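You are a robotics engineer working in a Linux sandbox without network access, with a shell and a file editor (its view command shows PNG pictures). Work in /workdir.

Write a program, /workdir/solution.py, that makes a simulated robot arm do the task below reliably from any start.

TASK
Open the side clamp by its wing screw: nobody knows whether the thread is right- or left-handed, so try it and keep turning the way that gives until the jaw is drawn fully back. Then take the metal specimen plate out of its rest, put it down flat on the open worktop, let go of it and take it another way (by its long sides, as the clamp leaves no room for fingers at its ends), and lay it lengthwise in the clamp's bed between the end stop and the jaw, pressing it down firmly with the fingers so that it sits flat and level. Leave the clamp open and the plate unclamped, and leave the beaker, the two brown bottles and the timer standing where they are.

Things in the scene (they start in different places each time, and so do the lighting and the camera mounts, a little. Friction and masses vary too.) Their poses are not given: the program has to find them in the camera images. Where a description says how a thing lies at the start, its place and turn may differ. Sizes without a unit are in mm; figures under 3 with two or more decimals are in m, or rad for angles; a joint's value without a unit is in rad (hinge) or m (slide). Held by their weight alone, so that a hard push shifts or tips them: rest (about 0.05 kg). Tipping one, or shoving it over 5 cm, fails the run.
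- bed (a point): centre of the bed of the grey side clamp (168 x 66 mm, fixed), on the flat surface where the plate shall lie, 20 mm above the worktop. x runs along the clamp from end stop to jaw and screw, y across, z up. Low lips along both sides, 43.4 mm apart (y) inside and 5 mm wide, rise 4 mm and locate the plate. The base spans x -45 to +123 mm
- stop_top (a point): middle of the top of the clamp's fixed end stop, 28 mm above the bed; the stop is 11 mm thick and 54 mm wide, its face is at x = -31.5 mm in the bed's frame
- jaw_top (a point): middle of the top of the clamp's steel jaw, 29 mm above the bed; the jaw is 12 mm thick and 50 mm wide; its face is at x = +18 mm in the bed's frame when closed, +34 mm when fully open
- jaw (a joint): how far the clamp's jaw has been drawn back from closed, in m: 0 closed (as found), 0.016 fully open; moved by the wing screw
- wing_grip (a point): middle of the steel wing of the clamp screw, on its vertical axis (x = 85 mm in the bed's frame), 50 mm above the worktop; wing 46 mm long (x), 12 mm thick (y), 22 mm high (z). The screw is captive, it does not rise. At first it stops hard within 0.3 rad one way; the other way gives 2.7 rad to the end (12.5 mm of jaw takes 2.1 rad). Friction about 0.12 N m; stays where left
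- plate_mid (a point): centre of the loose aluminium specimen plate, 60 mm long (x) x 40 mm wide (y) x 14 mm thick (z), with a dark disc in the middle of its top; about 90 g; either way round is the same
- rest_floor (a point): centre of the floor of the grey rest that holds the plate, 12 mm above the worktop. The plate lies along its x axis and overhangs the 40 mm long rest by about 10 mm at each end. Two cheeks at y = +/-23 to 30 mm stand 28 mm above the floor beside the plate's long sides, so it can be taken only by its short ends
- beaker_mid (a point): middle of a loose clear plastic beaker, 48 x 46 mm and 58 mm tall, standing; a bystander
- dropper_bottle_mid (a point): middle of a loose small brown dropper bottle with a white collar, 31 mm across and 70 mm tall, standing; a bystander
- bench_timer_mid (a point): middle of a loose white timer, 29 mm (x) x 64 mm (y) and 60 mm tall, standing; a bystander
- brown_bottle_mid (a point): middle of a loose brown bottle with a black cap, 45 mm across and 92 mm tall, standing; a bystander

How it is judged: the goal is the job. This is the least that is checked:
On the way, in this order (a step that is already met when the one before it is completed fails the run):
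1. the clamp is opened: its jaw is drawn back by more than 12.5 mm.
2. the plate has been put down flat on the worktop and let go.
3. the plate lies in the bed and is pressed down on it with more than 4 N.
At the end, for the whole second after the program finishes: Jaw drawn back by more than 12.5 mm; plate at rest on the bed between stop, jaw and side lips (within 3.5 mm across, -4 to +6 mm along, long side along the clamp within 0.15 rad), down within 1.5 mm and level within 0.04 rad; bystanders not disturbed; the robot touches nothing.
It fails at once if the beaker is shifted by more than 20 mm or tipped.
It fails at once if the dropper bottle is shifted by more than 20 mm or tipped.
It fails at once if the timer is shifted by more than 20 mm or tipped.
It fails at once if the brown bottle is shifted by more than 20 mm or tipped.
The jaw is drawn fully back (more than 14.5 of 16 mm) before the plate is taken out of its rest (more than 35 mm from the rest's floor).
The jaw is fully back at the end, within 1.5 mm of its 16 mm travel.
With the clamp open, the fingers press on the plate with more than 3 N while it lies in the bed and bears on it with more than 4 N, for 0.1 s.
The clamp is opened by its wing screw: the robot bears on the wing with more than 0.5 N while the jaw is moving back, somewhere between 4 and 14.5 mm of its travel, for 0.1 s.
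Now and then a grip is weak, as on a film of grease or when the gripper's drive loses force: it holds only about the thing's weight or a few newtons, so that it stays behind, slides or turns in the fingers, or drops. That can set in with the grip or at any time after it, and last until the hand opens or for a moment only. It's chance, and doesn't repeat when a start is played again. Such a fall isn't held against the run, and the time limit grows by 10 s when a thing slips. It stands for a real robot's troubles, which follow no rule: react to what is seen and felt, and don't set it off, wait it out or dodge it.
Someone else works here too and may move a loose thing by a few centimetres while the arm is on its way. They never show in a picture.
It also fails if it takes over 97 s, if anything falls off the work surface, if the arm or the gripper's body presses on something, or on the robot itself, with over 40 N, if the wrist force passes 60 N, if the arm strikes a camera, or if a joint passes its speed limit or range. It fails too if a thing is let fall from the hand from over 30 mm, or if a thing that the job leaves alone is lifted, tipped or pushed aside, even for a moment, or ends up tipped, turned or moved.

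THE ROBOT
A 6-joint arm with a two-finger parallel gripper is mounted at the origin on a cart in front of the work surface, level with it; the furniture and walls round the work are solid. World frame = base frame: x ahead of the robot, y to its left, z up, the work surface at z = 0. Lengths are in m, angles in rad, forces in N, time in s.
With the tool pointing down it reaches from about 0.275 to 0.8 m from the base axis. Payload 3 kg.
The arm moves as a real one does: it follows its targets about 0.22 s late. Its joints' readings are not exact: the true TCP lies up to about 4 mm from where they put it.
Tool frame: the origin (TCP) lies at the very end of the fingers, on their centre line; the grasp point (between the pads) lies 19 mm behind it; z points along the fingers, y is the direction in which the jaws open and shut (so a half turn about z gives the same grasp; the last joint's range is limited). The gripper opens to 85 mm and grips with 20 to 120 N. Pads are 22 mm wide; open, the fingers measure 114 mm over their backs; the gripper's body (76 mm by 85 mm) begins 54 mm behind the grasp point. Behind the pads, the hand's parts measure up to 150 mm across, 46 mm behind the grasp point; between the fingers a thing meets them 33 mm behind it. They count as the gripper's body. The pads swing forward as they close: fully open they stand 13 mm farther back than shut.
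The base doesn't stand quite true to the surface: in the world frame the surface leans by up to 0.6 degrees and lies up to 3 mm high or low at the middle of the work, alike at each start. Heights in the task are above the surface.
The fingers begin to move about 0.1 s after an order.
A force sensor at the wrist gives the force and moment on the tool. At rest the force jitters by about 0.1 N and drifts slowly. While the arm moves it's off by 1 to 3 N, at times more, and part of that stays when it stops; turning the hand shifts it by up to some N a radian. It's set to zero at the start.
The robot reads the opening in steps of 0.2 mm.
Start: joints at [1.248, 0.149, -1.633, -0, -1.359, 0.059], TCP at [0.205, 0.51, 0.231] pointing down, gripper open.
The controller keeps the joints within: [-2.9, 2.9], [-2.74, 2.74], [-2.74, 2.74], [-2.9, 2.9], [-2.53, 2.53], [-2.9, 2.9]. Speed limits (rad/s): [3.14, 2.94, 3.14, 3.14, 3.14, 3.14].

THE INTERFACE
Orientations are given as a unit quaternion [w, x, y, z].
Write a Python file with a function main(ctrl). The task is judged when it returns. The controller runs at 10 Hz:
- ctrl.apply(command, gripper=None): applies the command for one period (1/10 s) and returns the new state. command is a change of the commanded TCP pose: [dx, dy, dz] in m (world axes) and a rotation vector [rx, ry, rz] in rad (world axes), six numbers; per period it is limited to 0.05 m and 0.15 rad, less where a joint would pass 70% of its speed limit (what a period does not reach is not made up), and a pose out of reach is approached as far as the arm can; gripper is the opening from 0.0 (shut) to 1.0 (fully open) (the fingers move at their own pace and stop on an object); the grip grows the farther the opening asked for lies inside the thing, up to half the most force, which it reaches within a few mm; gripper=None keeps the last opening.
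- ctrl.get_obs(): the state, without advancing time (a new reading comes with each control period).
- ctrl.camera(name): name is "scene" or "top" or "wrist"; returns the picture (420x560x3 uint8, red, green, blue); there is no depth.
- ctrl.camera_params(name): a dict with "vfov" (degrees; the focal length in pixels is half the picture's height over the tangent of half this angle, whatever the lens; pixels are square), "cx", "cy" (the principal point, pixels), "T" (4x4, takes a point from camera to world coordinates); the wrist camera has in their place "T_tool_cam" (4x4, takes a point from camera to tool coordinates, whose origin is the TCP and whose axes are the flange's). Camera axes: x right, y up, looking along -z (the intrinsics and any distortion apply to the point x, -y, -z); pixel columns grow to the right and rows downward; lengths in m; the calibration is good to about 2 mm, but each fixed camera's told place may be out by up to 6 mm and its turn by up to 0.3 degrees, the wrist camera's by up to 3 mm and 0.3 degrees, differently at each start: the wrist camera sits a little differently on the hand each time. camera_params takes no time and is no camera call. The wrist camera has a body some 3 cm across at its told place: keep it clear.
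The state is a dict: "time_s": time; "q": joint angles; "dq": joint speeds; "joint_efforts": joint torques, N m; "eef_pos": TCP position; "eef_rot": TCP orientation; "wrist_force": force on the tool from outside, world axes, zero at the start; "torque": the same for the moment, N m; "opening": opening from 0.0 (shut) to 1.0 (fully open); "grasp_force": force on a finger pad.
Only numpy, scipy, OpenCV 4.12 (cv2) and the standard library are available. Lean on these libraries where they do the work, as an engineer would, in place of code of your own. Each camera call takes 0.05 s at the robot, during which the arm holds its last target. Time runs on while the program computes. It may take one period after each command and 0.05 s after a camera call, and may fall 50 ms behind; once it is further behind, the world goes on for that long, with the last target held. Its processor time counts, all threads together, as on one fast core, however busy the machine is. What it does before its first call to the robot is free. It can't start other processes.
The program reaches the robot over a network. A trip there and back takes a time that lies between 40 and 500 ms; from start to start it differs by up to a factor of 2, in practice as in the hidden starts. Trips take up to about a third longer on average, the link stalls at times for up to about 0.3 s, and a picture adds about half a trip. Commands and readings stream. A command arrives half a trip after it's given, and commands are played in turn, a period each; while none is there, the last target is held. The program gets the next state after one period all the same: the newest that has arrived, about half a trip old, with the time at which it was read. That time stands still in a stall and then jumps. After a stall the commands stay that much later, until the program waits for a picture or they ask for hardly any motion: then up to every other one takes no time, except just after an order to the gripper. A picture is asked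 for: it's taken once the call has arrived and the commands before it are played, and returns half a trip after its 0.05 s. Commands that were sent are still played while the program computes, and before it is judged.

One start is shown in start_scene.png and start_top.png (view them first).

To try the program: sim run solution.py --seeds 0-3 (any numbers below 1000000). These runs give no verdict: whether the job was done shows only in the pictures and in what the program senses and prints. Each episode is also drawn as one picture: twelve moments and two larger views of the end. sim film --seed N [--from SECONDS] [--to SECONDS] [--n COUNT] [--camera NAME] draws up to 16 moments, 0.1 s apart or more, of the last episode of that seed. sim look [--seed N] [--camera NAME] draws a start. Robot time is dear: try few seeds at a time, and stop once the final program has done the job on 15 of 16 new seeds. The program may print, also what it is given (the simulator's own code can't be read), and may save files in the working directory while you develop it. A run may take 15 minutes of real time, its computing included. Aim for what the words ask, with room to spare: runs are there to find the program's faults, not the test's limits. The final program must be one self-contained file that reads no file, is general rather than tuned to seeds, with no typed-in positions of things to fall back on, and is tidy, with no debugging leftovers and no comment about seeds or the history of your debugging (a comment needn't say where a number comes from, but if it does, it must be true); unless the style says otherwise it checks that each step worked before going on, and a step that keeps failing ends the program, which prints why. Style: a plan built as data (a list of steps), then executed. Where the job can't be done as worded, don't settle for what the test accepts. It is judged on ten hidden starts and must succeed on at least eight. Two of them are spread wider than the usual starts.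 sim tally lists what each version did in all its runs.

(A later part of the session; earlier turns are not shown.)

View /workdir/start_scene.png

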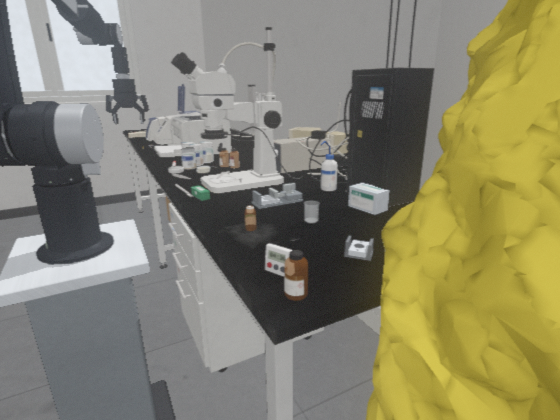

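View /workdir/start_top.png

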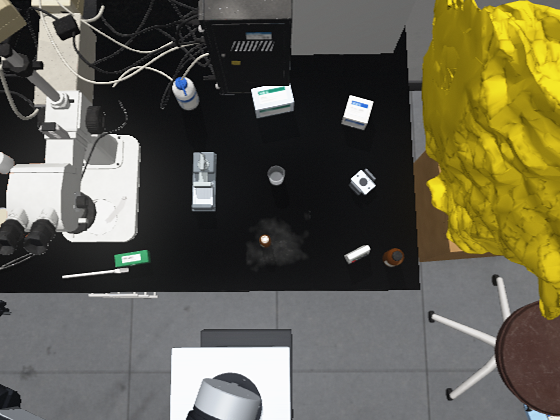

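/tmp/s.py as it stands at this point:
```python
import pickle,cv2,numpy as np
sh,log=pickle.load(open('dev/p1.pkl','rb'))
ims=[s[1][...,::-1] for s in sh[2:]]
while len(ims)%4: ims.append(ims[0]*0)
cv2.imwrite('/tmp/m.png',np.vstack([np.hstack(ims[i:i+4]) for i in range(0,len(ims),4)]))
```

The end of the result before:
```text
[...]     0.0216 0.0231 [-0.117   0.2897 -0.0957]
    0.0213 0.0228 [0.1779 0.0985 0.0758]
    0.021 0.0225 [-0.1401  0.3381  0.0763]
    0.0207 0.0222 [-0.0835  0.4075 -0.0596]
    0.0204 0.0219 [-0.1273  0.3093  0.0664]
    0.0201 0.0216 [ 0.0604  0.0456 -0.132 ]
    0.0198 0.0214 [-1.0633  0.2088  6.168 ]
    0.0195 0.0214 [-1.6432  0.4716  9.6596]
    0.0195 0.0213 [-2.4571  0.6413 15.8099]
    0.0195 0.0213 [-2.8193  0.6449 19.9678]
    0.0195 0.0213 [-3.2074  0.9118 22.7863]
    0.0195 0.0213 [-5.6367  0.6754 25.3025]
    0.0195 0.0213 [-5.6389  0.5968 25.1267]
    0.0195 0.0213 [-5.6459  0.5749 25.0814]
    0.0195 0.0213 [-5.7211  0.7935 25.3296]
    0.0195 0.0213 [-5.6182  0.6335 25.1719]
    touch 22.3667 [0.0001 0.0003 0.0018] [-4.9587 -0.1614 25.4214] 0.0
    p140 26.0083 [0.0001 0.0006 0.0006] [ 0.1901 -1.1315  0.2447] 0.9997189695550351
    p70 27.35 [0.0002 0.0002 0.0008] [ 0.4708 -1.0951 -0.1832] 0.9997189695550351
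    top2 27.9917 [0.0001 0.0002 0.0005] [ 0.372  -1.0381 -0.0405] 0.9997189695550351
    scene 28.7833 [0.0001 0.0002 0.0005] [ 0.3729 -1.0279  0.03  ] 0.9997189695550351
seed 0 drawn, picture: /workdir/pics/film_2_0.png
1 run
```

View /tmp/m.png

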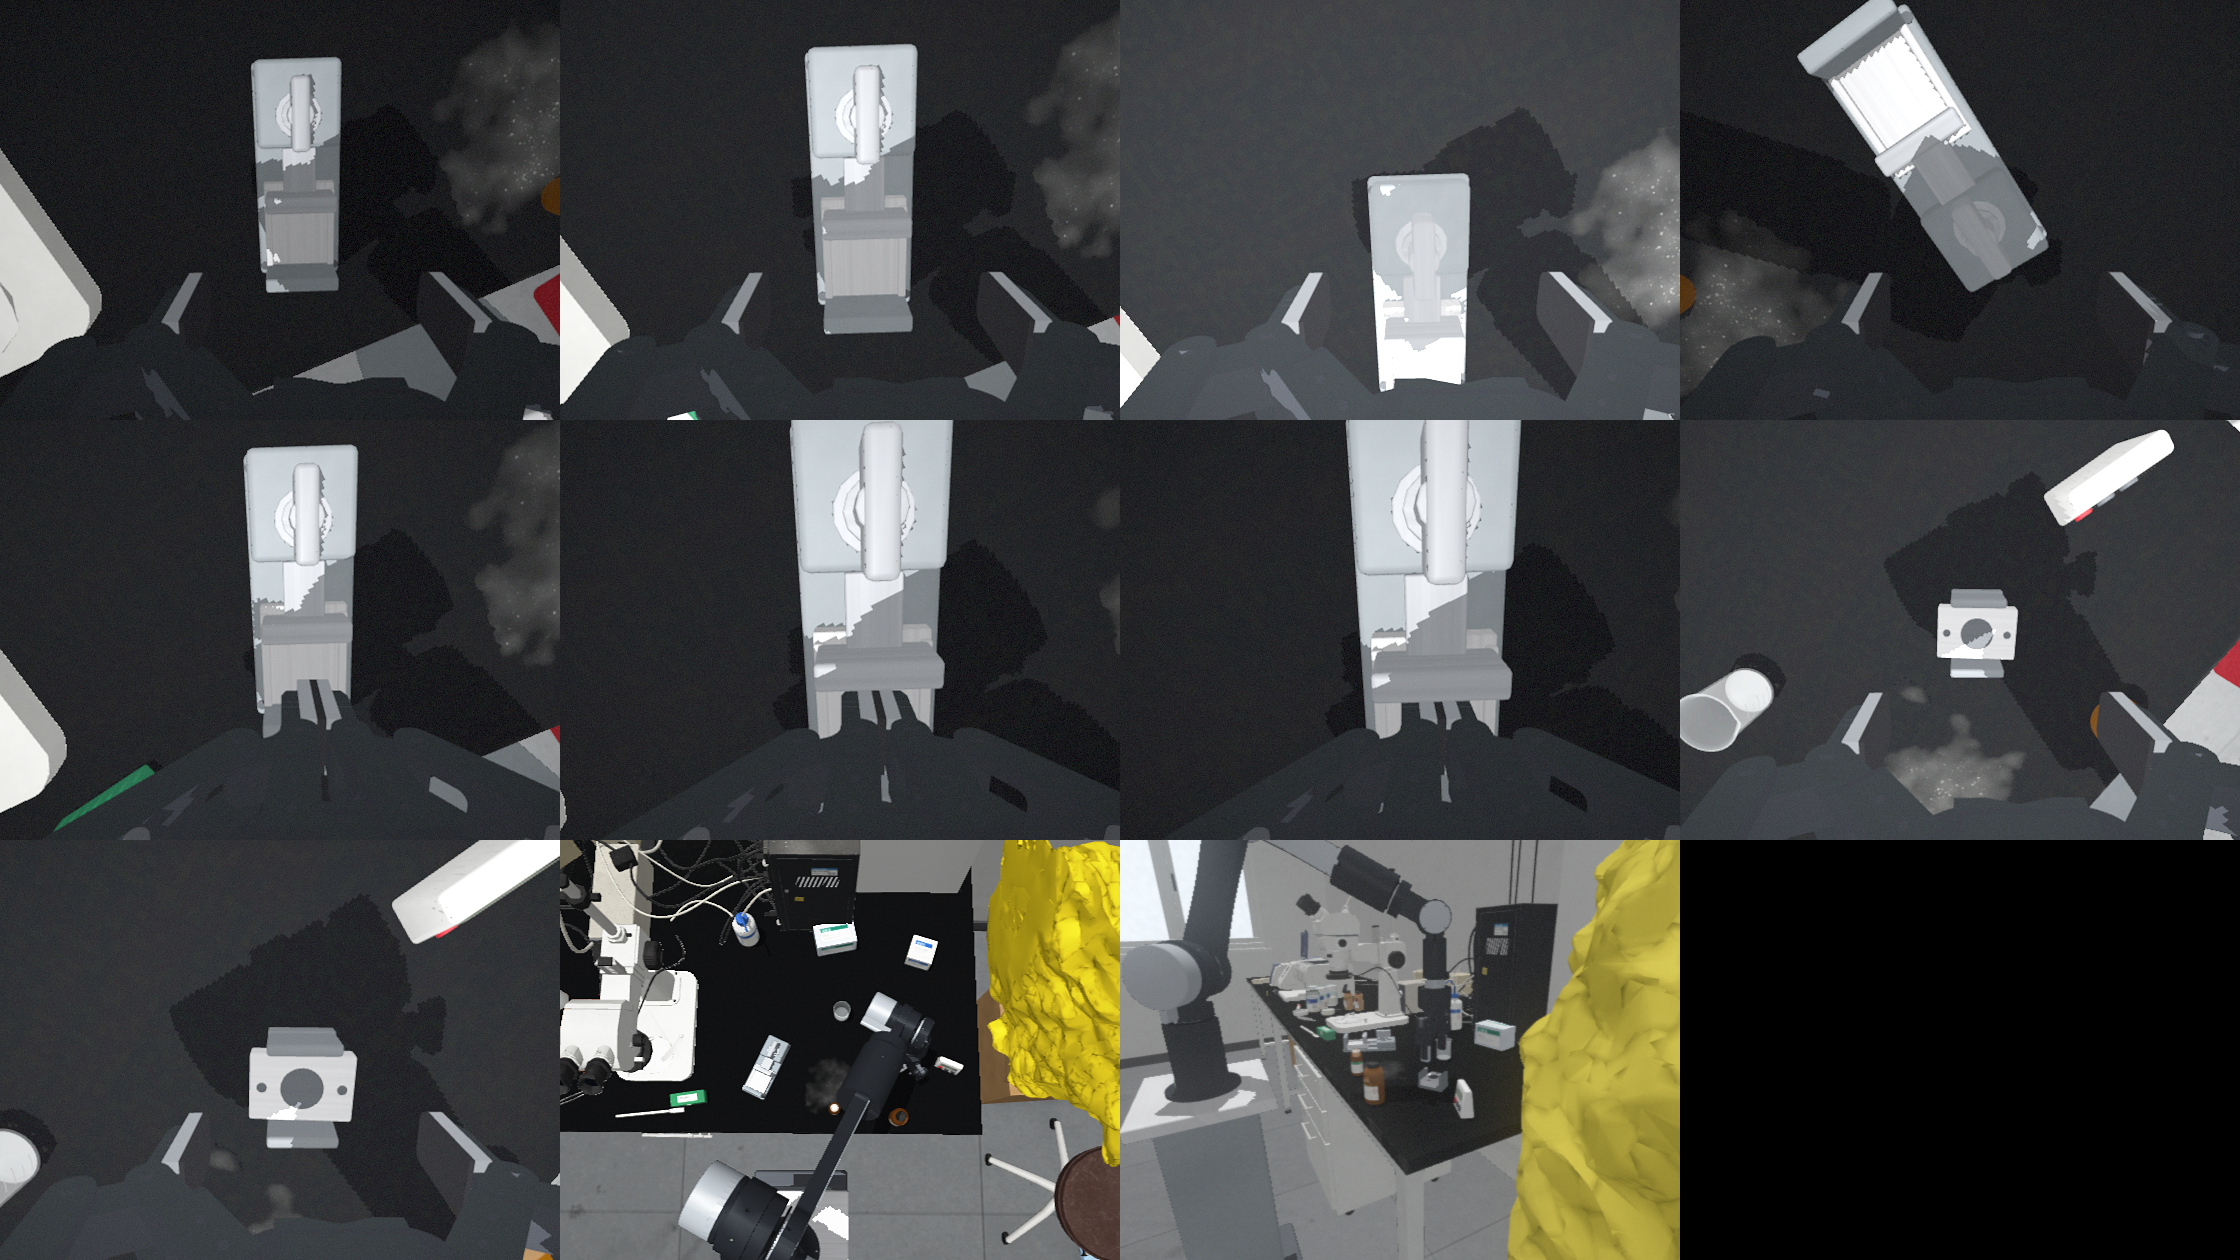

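```bash
cd /workdir; cat > /tmp/s.py <<'E'
import pickle,cv2,numpy as np
sh,log=pickle.load(open('dev/p1.pkl','rb'))
d={s[0]:s[1][...,::-1] for s in sh}
z=lambda i,k:cv2.resize(i,None,fx=k,fy=k,interpolation=cv2.INTER_CUBIC)
cv2.imwrite('/tmp/m.png',np.hstack([z(d['c90'][30:350,220:380],4),z(d['w90r'][0:320,100:390],4)]))
cv2.imwrite('/tmp/w.png',np.hstack([z(d['p70'][170:370,150:500],4),z(d['scene'][170:270,220:350],8)]))
E
python3 /tmp/s.py
```

View /tmp/m.png

View /tmp/w.png

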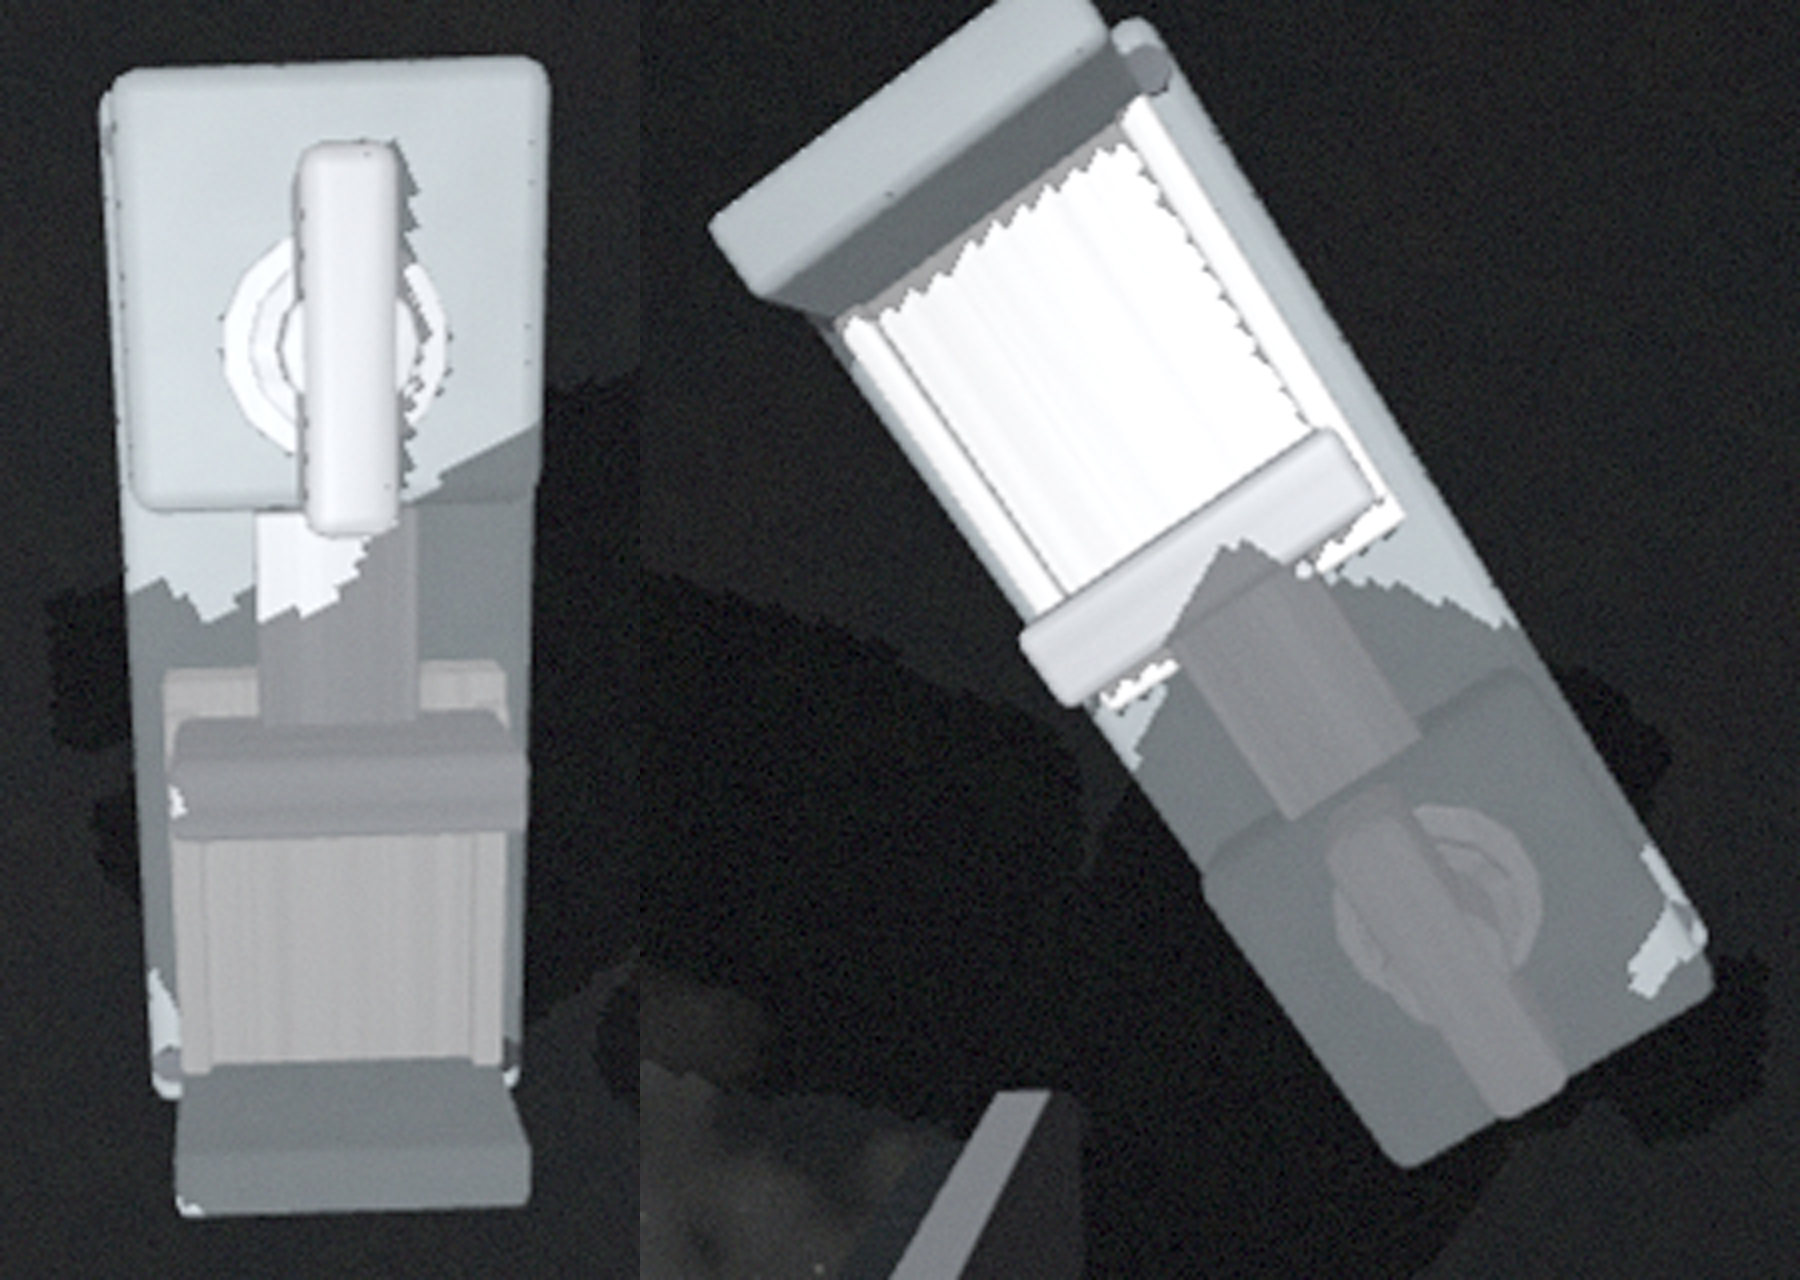

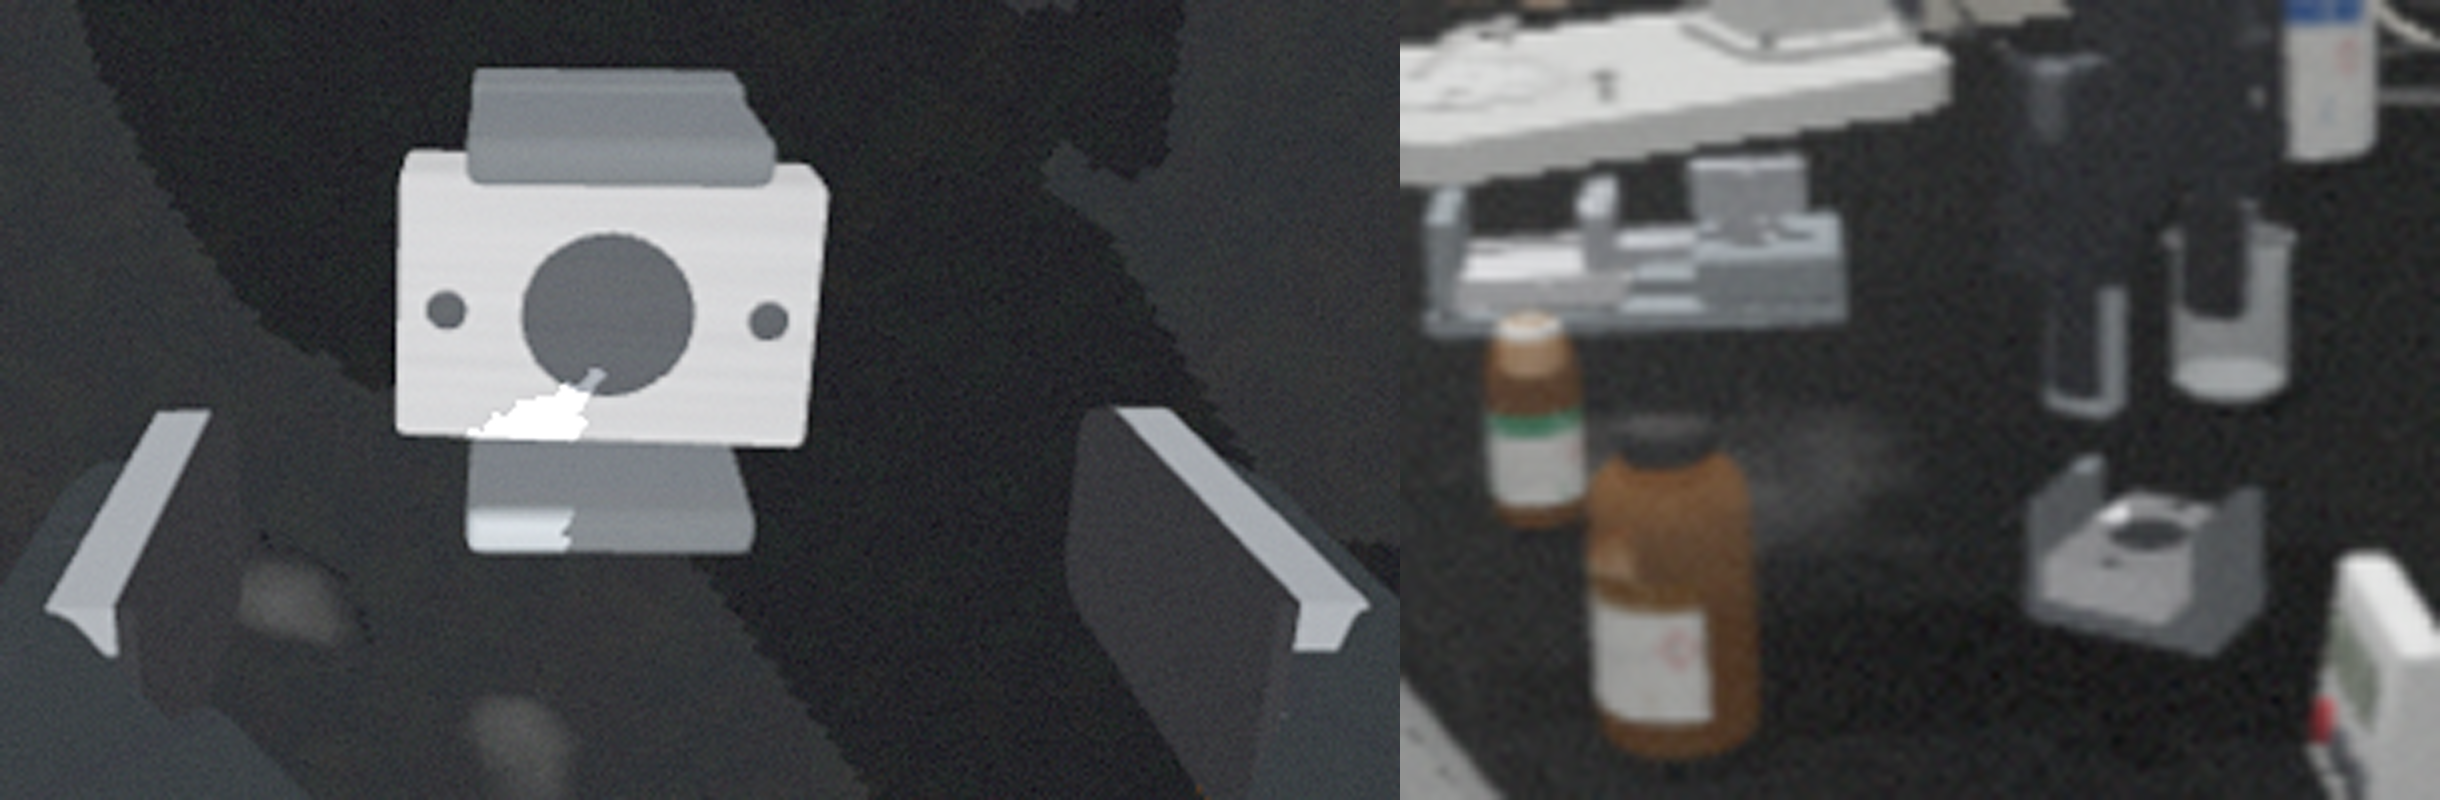

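```bash
cd /workdir; cat > dev/v0.py <<'E'
import numpy as np, cv2, pickle
from scipy.spatial.transform import Rotation as Rot
from scipy.optimize import least_squares
def pose(p,rv):
    T=np.eye(4);T[:3,:3]=Rot.from_rotvec(rv).as_matrix();T[:3,3]=p;return T
def tf(T,P): return P@T[:3,:3].T+T[:3,3]
def tool(o):
    T=np.eye(4);T[:3,:3]=Rot.from_quat(o['eef_rot'],scalar_first=True).as_matrix();T[:3,3]=o['eef_pos'];return T
def proj(p,T,P):
    c=(P-T[:3,3])@T[:3,:3];f=210/np.tan(np.radians(p['vfov']/2))
    return np.stack([p['cx']+f*c[...,0]/-c[...,2],p['cy']-f*c[...,1]/-c[...,2]],-1)
def box_edges(lo,hi,r,eye,ids=None):
    lo=np.array(lo)+r;hi=np.array(hi)-r;out=[];P=[];N=[]
    if ids is None:
        ids=[]
        for a in range(3):
            b,c=(a+1)%3,(a+2)%3
            for sb in(-1,1):
                for sc in(-1,1):
                    fb=sb*(eye[b]-(hi if sb>0 else lo)[b])>r;fc=sc*(eye[c]-(hi if sc>0 else lo)[c])>r
                    if fb!=fc:
                        n=max(2,int((hi[a]-lo[a])/.002));ids.append((a,sb,sc,n))
    for a,sb,sc,n in ids:
        b,c=(a+1)%3,(a+2)%3
        p=np.zeros((n,3));p[:,a]=lo[a]+(np.arange(n)+.5)/n*(hi[a]-lo[a]);p[:,b]=(hi if sb>0 else lo)[b];p[:,c]=(hi if sc>0 else lo)[c]
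        m=np.cross(np.eye(3)[a],p[0]-eye);m/=np.linalg.norm(m);m*=np.sign(m[b]*sb+m[c]*sc)
        P.append(p+r*m);N.append(np.tile(m,(n,1)))
    return np.vstack(P),np.vstack(N),ids
def measure(g,uv,n,R):
    s=np.arange(-R-2,R+2.01,.5);q=(uv[:,None]+s[None,:,None]*n[:,None]).astype('f')
    v=cv2.remap(g,q[...,0],q[...,1],cv2.INTER_LINEAR,borderMode=cv2.BORDER_REPLICATE)
    L=np.log(v+20);sc=(L[:,:-4]-L[:,4:]);k=sc[:,2:-2].argmax(1)+4
    d=np.maximum(-np.gradient(v,axis=1),0);i=np.arange(len(uv))[:,None];w=k[:,None]+np.arange(-3,4)
    ww=d[i,w]**2+1e-9;off=(ww*s[w]).sum(1)/ww.sum(1)
    return off,sc[i[:,0],k-2]
E
cat > dev/cal.py <<'E'
import sys;sys.path.insert(0,'dev')
from v0 import *
np.set_printoptions(precision=3,suppress=True,linewidth=200)
sh,log=pickle.load(open('dev/p1.pkl','rb'))
V=[s for s in sh if s[0] in('c140','c90','w90','w90r','b90','b30','touch')]
def boxes(d):
    hb,hx0,hx1,hy,hh,rb,rh,rs,rj=d/1000
    return [((-.045,-.033,-.02),(.123,.033,hb-.02),rb),((hx0,-hy,-.03),(hx1,hy,hh-.02),rh),((-.0425,-.027,-.02),(-.0315,.027,.028),rs),((.018,-.025,0),(.030,.025,.029),rj),((.062,-.006,.019),(.108,.006,.041),.002)]
d0=np.array([8,60,120,30,30,2,2.5,1.5,1.5])
x=np.r_[447,81,21,0,0,-.46*1000,np.zeros(6),d0]
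def unpack(x): return pose(x[:3]/1000,[0,0,x[5]/1000])@pose([0,0,0],[x[3]/1000,x[4]/1000,0]),pose(x[6:9]/1000,x[9:12]/1000),boxes(x[12:])
def camT(s,D): 
    C=s[2]['T_tool_cam'].copy();C[:3,3]+=D[:3,3];C[:3,:3]=D[:3,:3]@C[:3,:3];return tool(s[3])@C
for it,R in enumerate([14,10,6,4,3,2,2,2]):
    M,D,B=unpack(x);obs=[];vis=[]
    for s in V:
        g=cv2.cvtColor(s[1],cv2.COLOR_RGB2GRAY).astype('f');T=np.linalg.inv(M)@camT(s,D);eye=T[:3,3]
        E=[box_edges(*b,eye) for b in B];hull=[cv2.convexHull(proj(s[2],T,e[0]).astype('f')) for e in E]
        im=cv2.resize(s[1][...,::-1],None,fx=2,fy=2)
        for j,(P,N,ids) in enumerate(E):
            uv=proj(s[2],T,P);n=proj(s[2],T,P+1e-4*N)-uv;n/=np.linalg.norm(n,axis=1)[:,None]
            ok=np.array([all(cv2.pointPolygonTest(h,tuple(map(float,u)),True)<-.5 for k,h in enumerate(hull) if k!=j) for u in uv])
            ok&=(uv[:,1]>5)&(uv[:,1]<(370 if s[3]['opening']>.5 else 258))
            off,st=measure(g,uv,n,R);ok&=st>.3
            obs.append((s,j,ids,ok,uv+off[:,None]*n,n))
            for u,o in zip(uv,ok):
                if o: cv2.circle(im,tuple((u*2+.5).round().astype(int)),1,(0,0,255),-1)
        vis.append(im[:,200:900])
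    free=np.arange(len(x)) if it>=2 else np.array([0,1,2,5,6,7])
    x0=np.r_[447,81,21,0,0,-460,np.zeros(6),d0];sg=np.r_[99,99,99,10,10,999,2,2,.01,4,4,4,np.ones(9)*5]
    def res(z,pr=True):
        y=x.copy();y[free]=z;M,D,B=unpack(y);r=[]
        for s,j,ids,ok,t,n in obs:
            T=np.linalg.inv(M)@camT(s,D);P,_,_=box_edges(*B[j],T[:3,3],ids);r.append(((proj(s[2],T,P)-t)*n).sum(1)[ok])
        return np.concatenate(r+[(y-x0)/sg])
    r=least_squares(res,x[free],loss='soft_l1',f_scale=.3,diff_step=None,max_nfev=15);x[free]=r.x;print(x,np.median(abs(r.fun)),len(r.fun))
cv2.imwrite('/tmp/m.png',np.vstack([np.hstack(vis[:3]),np.hstack(vis[3:6])]))
pickle.dump(x,open('dev/cal.pkl','wb'))
E
python3 dev/cal.py
```

View /tmp/m.png

```text
[ 442.059   82.248   23.598    0.       0.    -425.088    0.671    0.994    0.       0.       0.       0.       8.      60.     120.      30.      30.       2.       2.5      1.5      1.5  ] 0.21939530038310404 1263
[ 441.684   82.305   22.884    0.       0.    -425.284    0.804    0.865    0.       0.       0.       0.       8.      60.     120.      30.      30.       2.       2.5      1.5      1.5  ] 0.26179278348259205 1200
[ 441.113   82.684   21.553    2.31    -4.293 -428.499    0.562    0.67     0.      -0.764    2.095    1.347   10.211   59.913  121.749   29.923   29.744    2.606    3.442    1.687    1.541] 0.12401661649715719 1201
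[ 441.058   82.726   21.582    1.042   -1.561 -428.123    1.127    0.609    0.      -0.948   -0.459    1.126   10.259   55.605  121.909   30.099   31.059    2.507    4.654    1.634    1.152] 0.13431029370374425 1178
[ 441.089   82.705   21.671    0.903   -1.522 -428.136    1.131    0.612    0.      -0.954   -0.555    1.05    10.207   50.723  121.888   30.127   31.841    2.502    5.834    1.655    1.201] 0.13754187635934145 1172
[ 441.074   82.716   21.595    0.926   -2.114 -428.173    1.144    0.594    0.      -1.011   -0.561    1.033   10.195   46.305  121.996   30.172   32.611    2.407    7.025    1.608    1.151] 0.13631799857813365 1160
[ 441.118   82.696   21.664    1.211   -3.492 -428.467    1.124    0.588    0.      -1.061   -0.53     1.108   10.215   42.698  121.946   30.145   33.179    2.477    8.03     1.6      1.247] 0.14080815444593472 1153
[ 441.161   82.67    21.702    1.406   -5.801 -428.612    1.093    0.572    0.      -1.124   -0.41     1.033   10.307   39.243  121.961   30.166   33.757    2.613    9.214    1.573    1.317] 0.14734796754720025 1151
```

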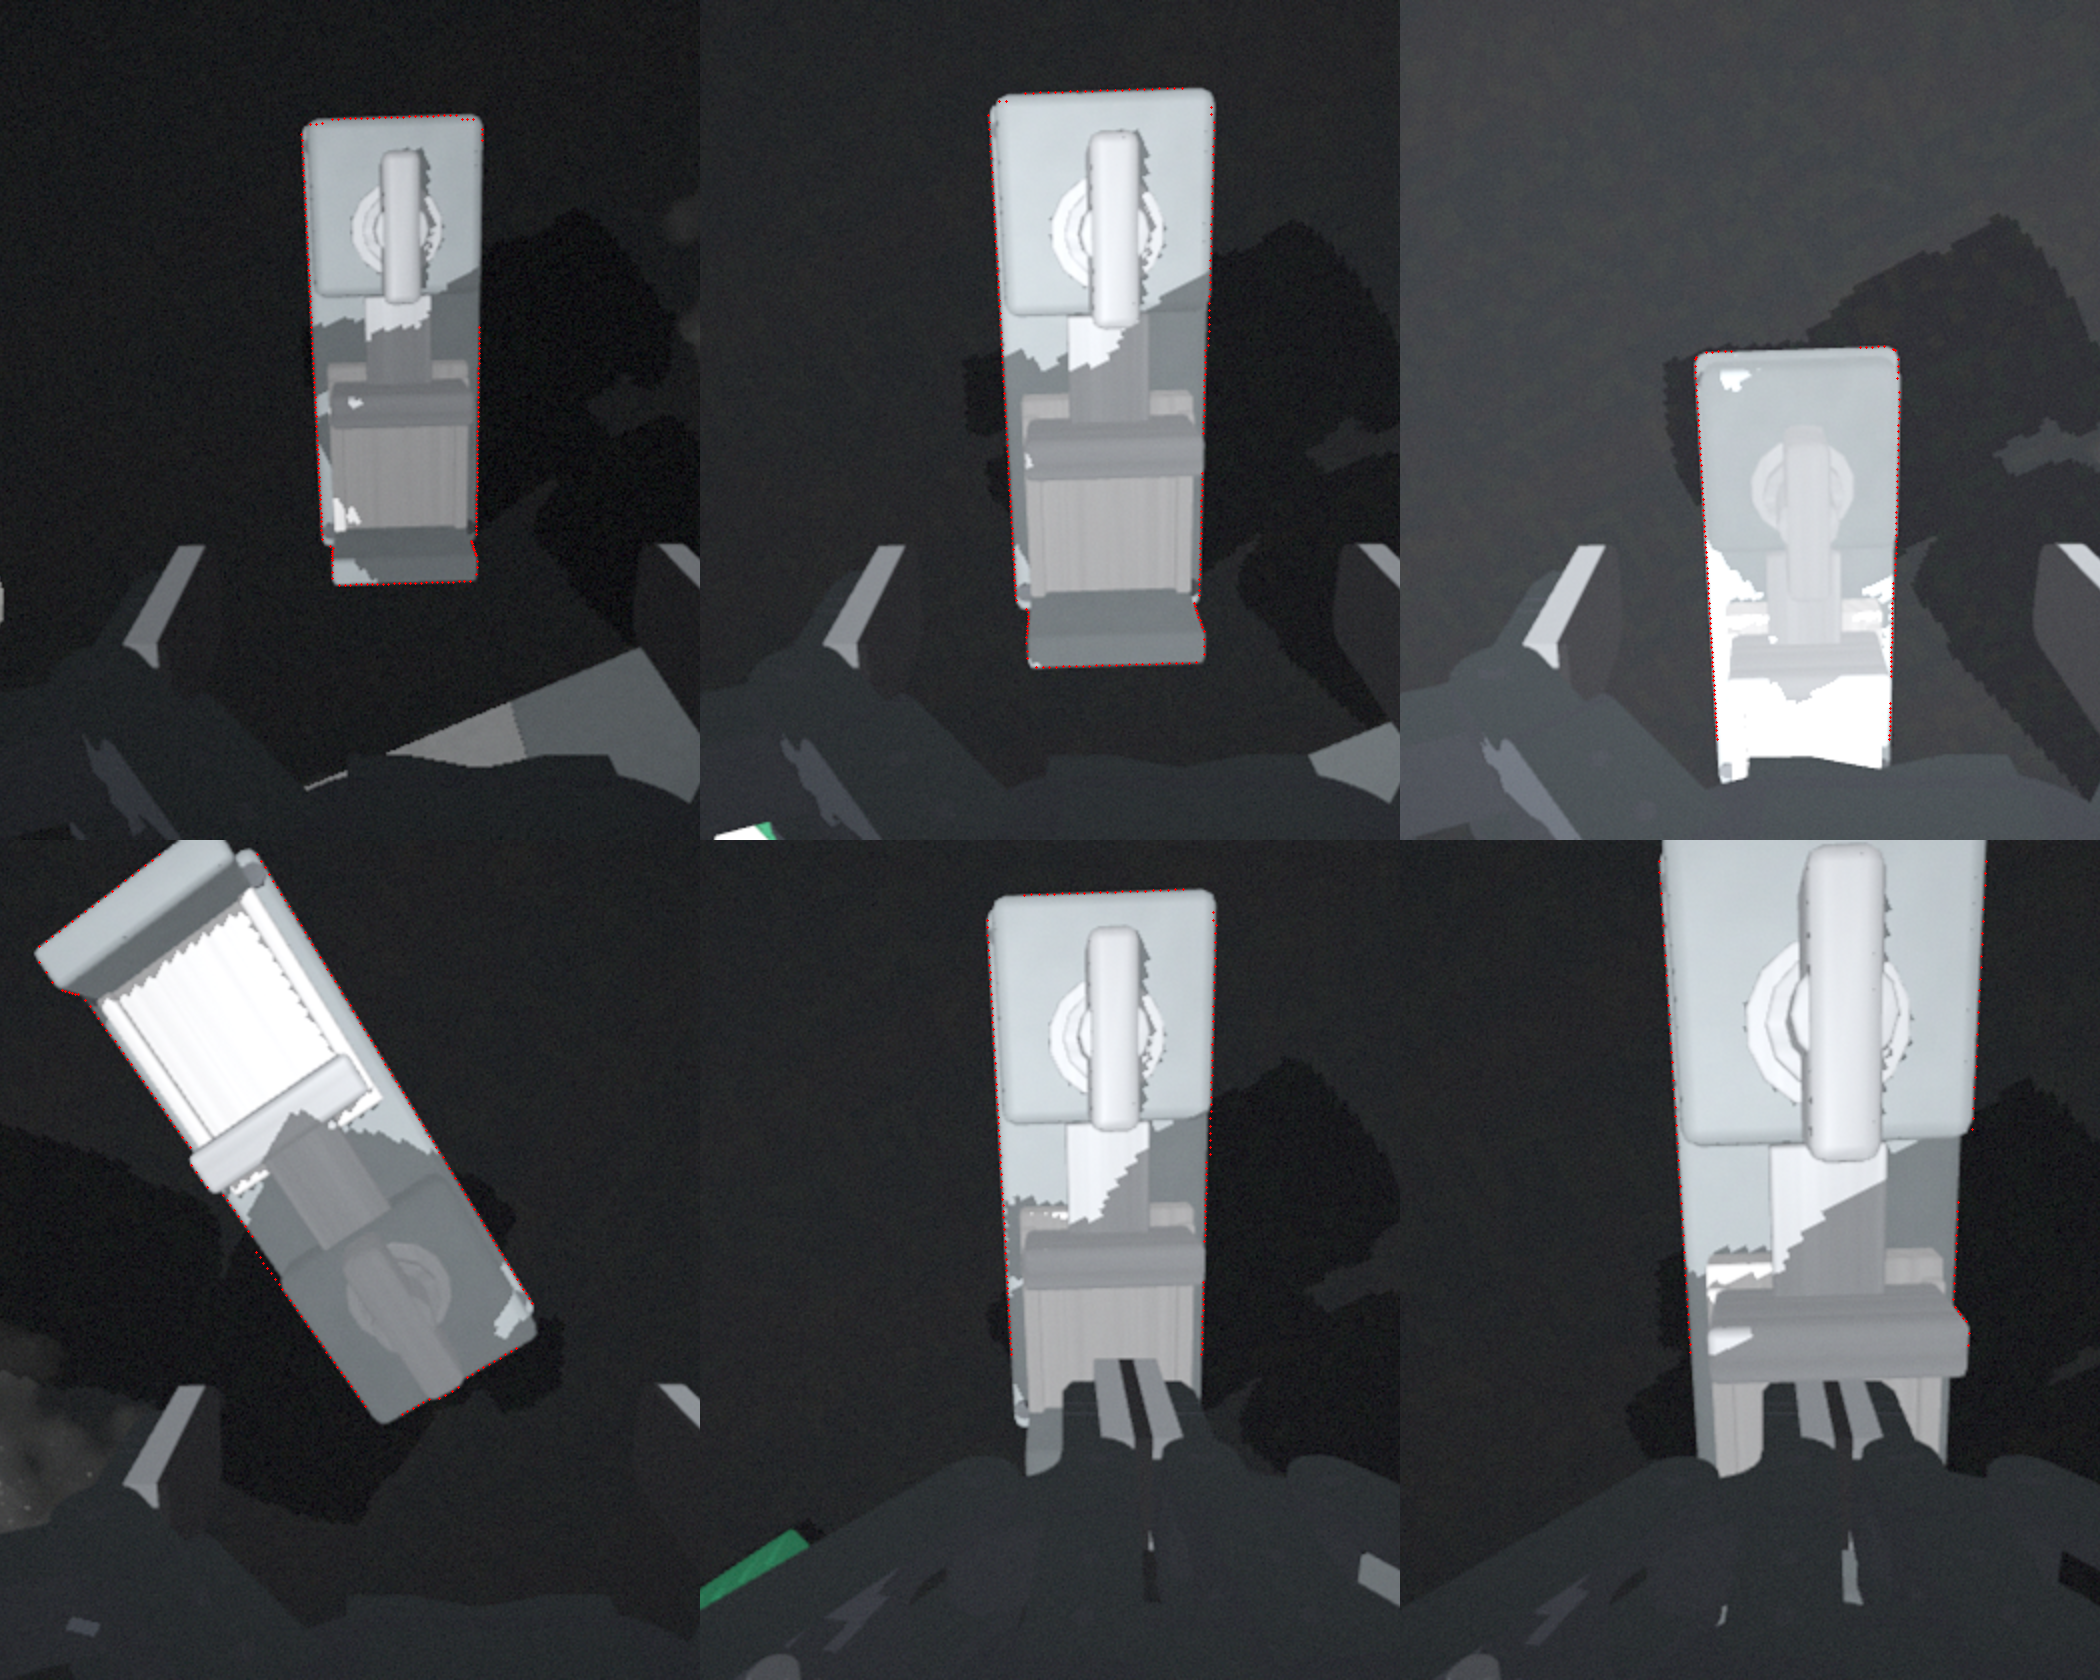

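```bash
cd /workdir; sed -i 's/d0=np.array(.*/d0=np.array([10,64,122,30,30,2.5,3,1.5,1.5])/; s/np.ones(9)\*5\]/[1,.001,1,1,1,.001,.001,.001,.001]]/' dev/cal.py; sed -i 's/(y-x0)\/sg\])/(y-x0)\/np.maximum(sg,.005)])/' dev/cal.py; python3 dev/cal.py | tail -2; cat > dev/cal2.py <<'E'
import sys;sys.path.insert(0,'dev')
from v0 import *
np.set_printoptions(precision=2,suppress=True,linewidth=200)
sh,log=pickle.load(open('dev/p1.pkl','rb'));x=pickle.load(open('dev/cal.pkl','rb'))
d={s[0]:s for s in sh}
p=d['p70'][2];C=p['T_tool_cam'].copy();C[:3,3]+=x[6:9]/1000;C[:3,:3]=Rot.from_rotvec(x[9:12]/1000).as_matrix()@C[:3,:3]
ys=np.arange(-60,60,.1);zs=np.arange(-5,-60,-.1);Y,Z=np.meshgrid(ys,zs)
uv=proj(p,C,np.stack([0*Y+11,Y,Z],-1)/1000).astype('f')
out=[]
for n in('p70','c90','w90r'):
    g=cv2.cvtColor(d[n][1],cv2.COLOR_RGB2GRAY).astype('f');o=cv2.remap(g,uv[...,0],uv[...,1],cv2.INTER_LINEAR);out.append(o)
    def pk(v,ax,sg,lo,hi):
        gr=np.maximum(sg*np.gradient(v),0)*((ax>lo)&(ax<hi));gr=np.maximum(gr-.3*gr.max(),0);return (gr*ax).sum()/gr.sum()
    for z in(-18,-28,-38,-46):
        v=o[abs(zs-z)<2].mean(0);print(n,z,np.array([pk(v,ys,1,-53,-47),pk(v,ys,-1,-46,-40),pk(v,ys,1,40,46),pk(v,ys,-1,47,53)]))
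    print('tip',[pk(o[:,abs(ys-y)<1.5].mean(1),zs,1,-18,-8) for y in(-46.5,46.5)])
cv2.imwrite('/tmp/m.png',np.vstack(out[:2]))
s=d['p70'];T=tool(s[3])@C
g=cv2.cvtColor(s[1],cv2.COLOR_RGB2GRAY).astype('f')
def model(y):
    a=np.arange(40)*2*np.pi/40;c=np.c_[np.cos(a),np.sin(a),0*a];z=np.array([0,0,.007])
    P=[c*y[4]/1e3+z,c[::3]*y[5]/1e3+z+[y[6]/1e3,0,0],c[::3]*y[5]/1e3+z-[y[6]/1e3,0,0]];N=[-c,-c[::3],-c[::3]]
    M=pose(y[:3]/1e3,[0,0,y[3]/1e3]);eye=tf(np.linalg.inv(M),T[:3,3])
    a,b,_=box_edges((-.03,-.02,-.007),(.03,.02,.007),y[7]/1e3,eye,[(1,1,-1,14),(1,1,1,14)]);P.append(a);N.append(b)
    return tf(M,np.vstack(P)),np.vstack(N)@M[:3,:3].T
for n in('p70','p140'):
  s=d[n];T=tool(s[3])@C;g=cv2.cvtColor(s[1],cv2.COLOR_RGB2GRAY).astype('f')
  f=210/np.tan(np.radians(p['vfov']/2));u,v=(302,248) if n=='p70' else (297,213);r=T[:3,:3]@[(u-p['cx'])/f,-(v-p['cy'])/f,-1];c=T[:3,3]+r*(.027-T[2,3])/r[2]
  y=np.r_[c[:2]*1e3,20,550,12.5,3,23.5,1.]
  for R in(4,3,2,2):
    P,N=model(y);uv=proj(p,T,P);nn=proj(p,T,P+1e-4*N)-uv;nn/=np.linalg.norm(nn,axis=1)[:,None];off,st=measure(g,uv,nn,R);t=uv+off[:,None]*nn
    r=least_squares(lambda y:np.r_[((proj(p,T,model(y)[0])-t)*nn).sum(1),(y[7]-1)*50],y,loss='soft_l1',f_scale=.3);y=r.x
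  print(y,np.median(abs(r.fun)))
E
python3 dev/cal2.py
```

View /tmp/m.png

```text
[ 441.121   82.706   21.579    1.37    -0.538 -428.687    0.784    0.734    0.      -0.541    1.042    1.607   10.235   64.     121.656   29.842   30.067    2.5      3.       1.5      1.5  ] 0.14694595625226298 1212
[ 441.058   82.723   21.395    2.259   -1.97  -428.599    0.794    0.665    0.      -0.804    1.16     1.523   10.396   64.     121.985   30.028   29.335    2.5      3.       1.5      1.5  ] 0.14520040247716234 1182
p70 -18 [-49.26 -44.06  44.46  49.79]
p70 -28 [-49.22 -44.    44.45  49.74]
p70 -38 [-49.2  -44.03  44.5   49.74]
p70 -46 [-49.17 -44.05  44.54  49.72]
tip [np.float64(-17.471178137841722), np.float64(-17.405521786683185)]
c90 -18 [-49.26 -44.04  44.48  49.77]
c90 -28 [-49.21 -44.01  44.45  49.7 ]
c90 -38 [-49.19 -44.02  44.53  49.74]
c90 -46 [-49.17 -44.06  44.56  49.72]
tip [np.float64(-17.477678305052237), np.float64(-17.40546114085375)]
w90r -18 [-49.27 -44.08  44.52  49.78]
w90r -28 [-49.21 -44.02  44.44  49.7 ]
w90r -38 [-49.19 -44.05  44.52  49.72]
w90r -46 [-49.15 -44.06  44.53  49.7 ]
tip [np.float64(-17.47625108923466), np.float64(-17.428887480290484)]
[ 496.86 -290.64   21.27  542.01   12.32    2.85   22.96    1.  ] 0.06674885208339194
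[ 497.15 -291.32   22.31  540.17   12.17    2.74   22.88    1.  ] 0.07375604098695786
[ WARN:0@1.323] global loadsave.cpp:1063 imwrite_ Unsupported depth image for selected encoder is fallbacked to CV_8U.
```

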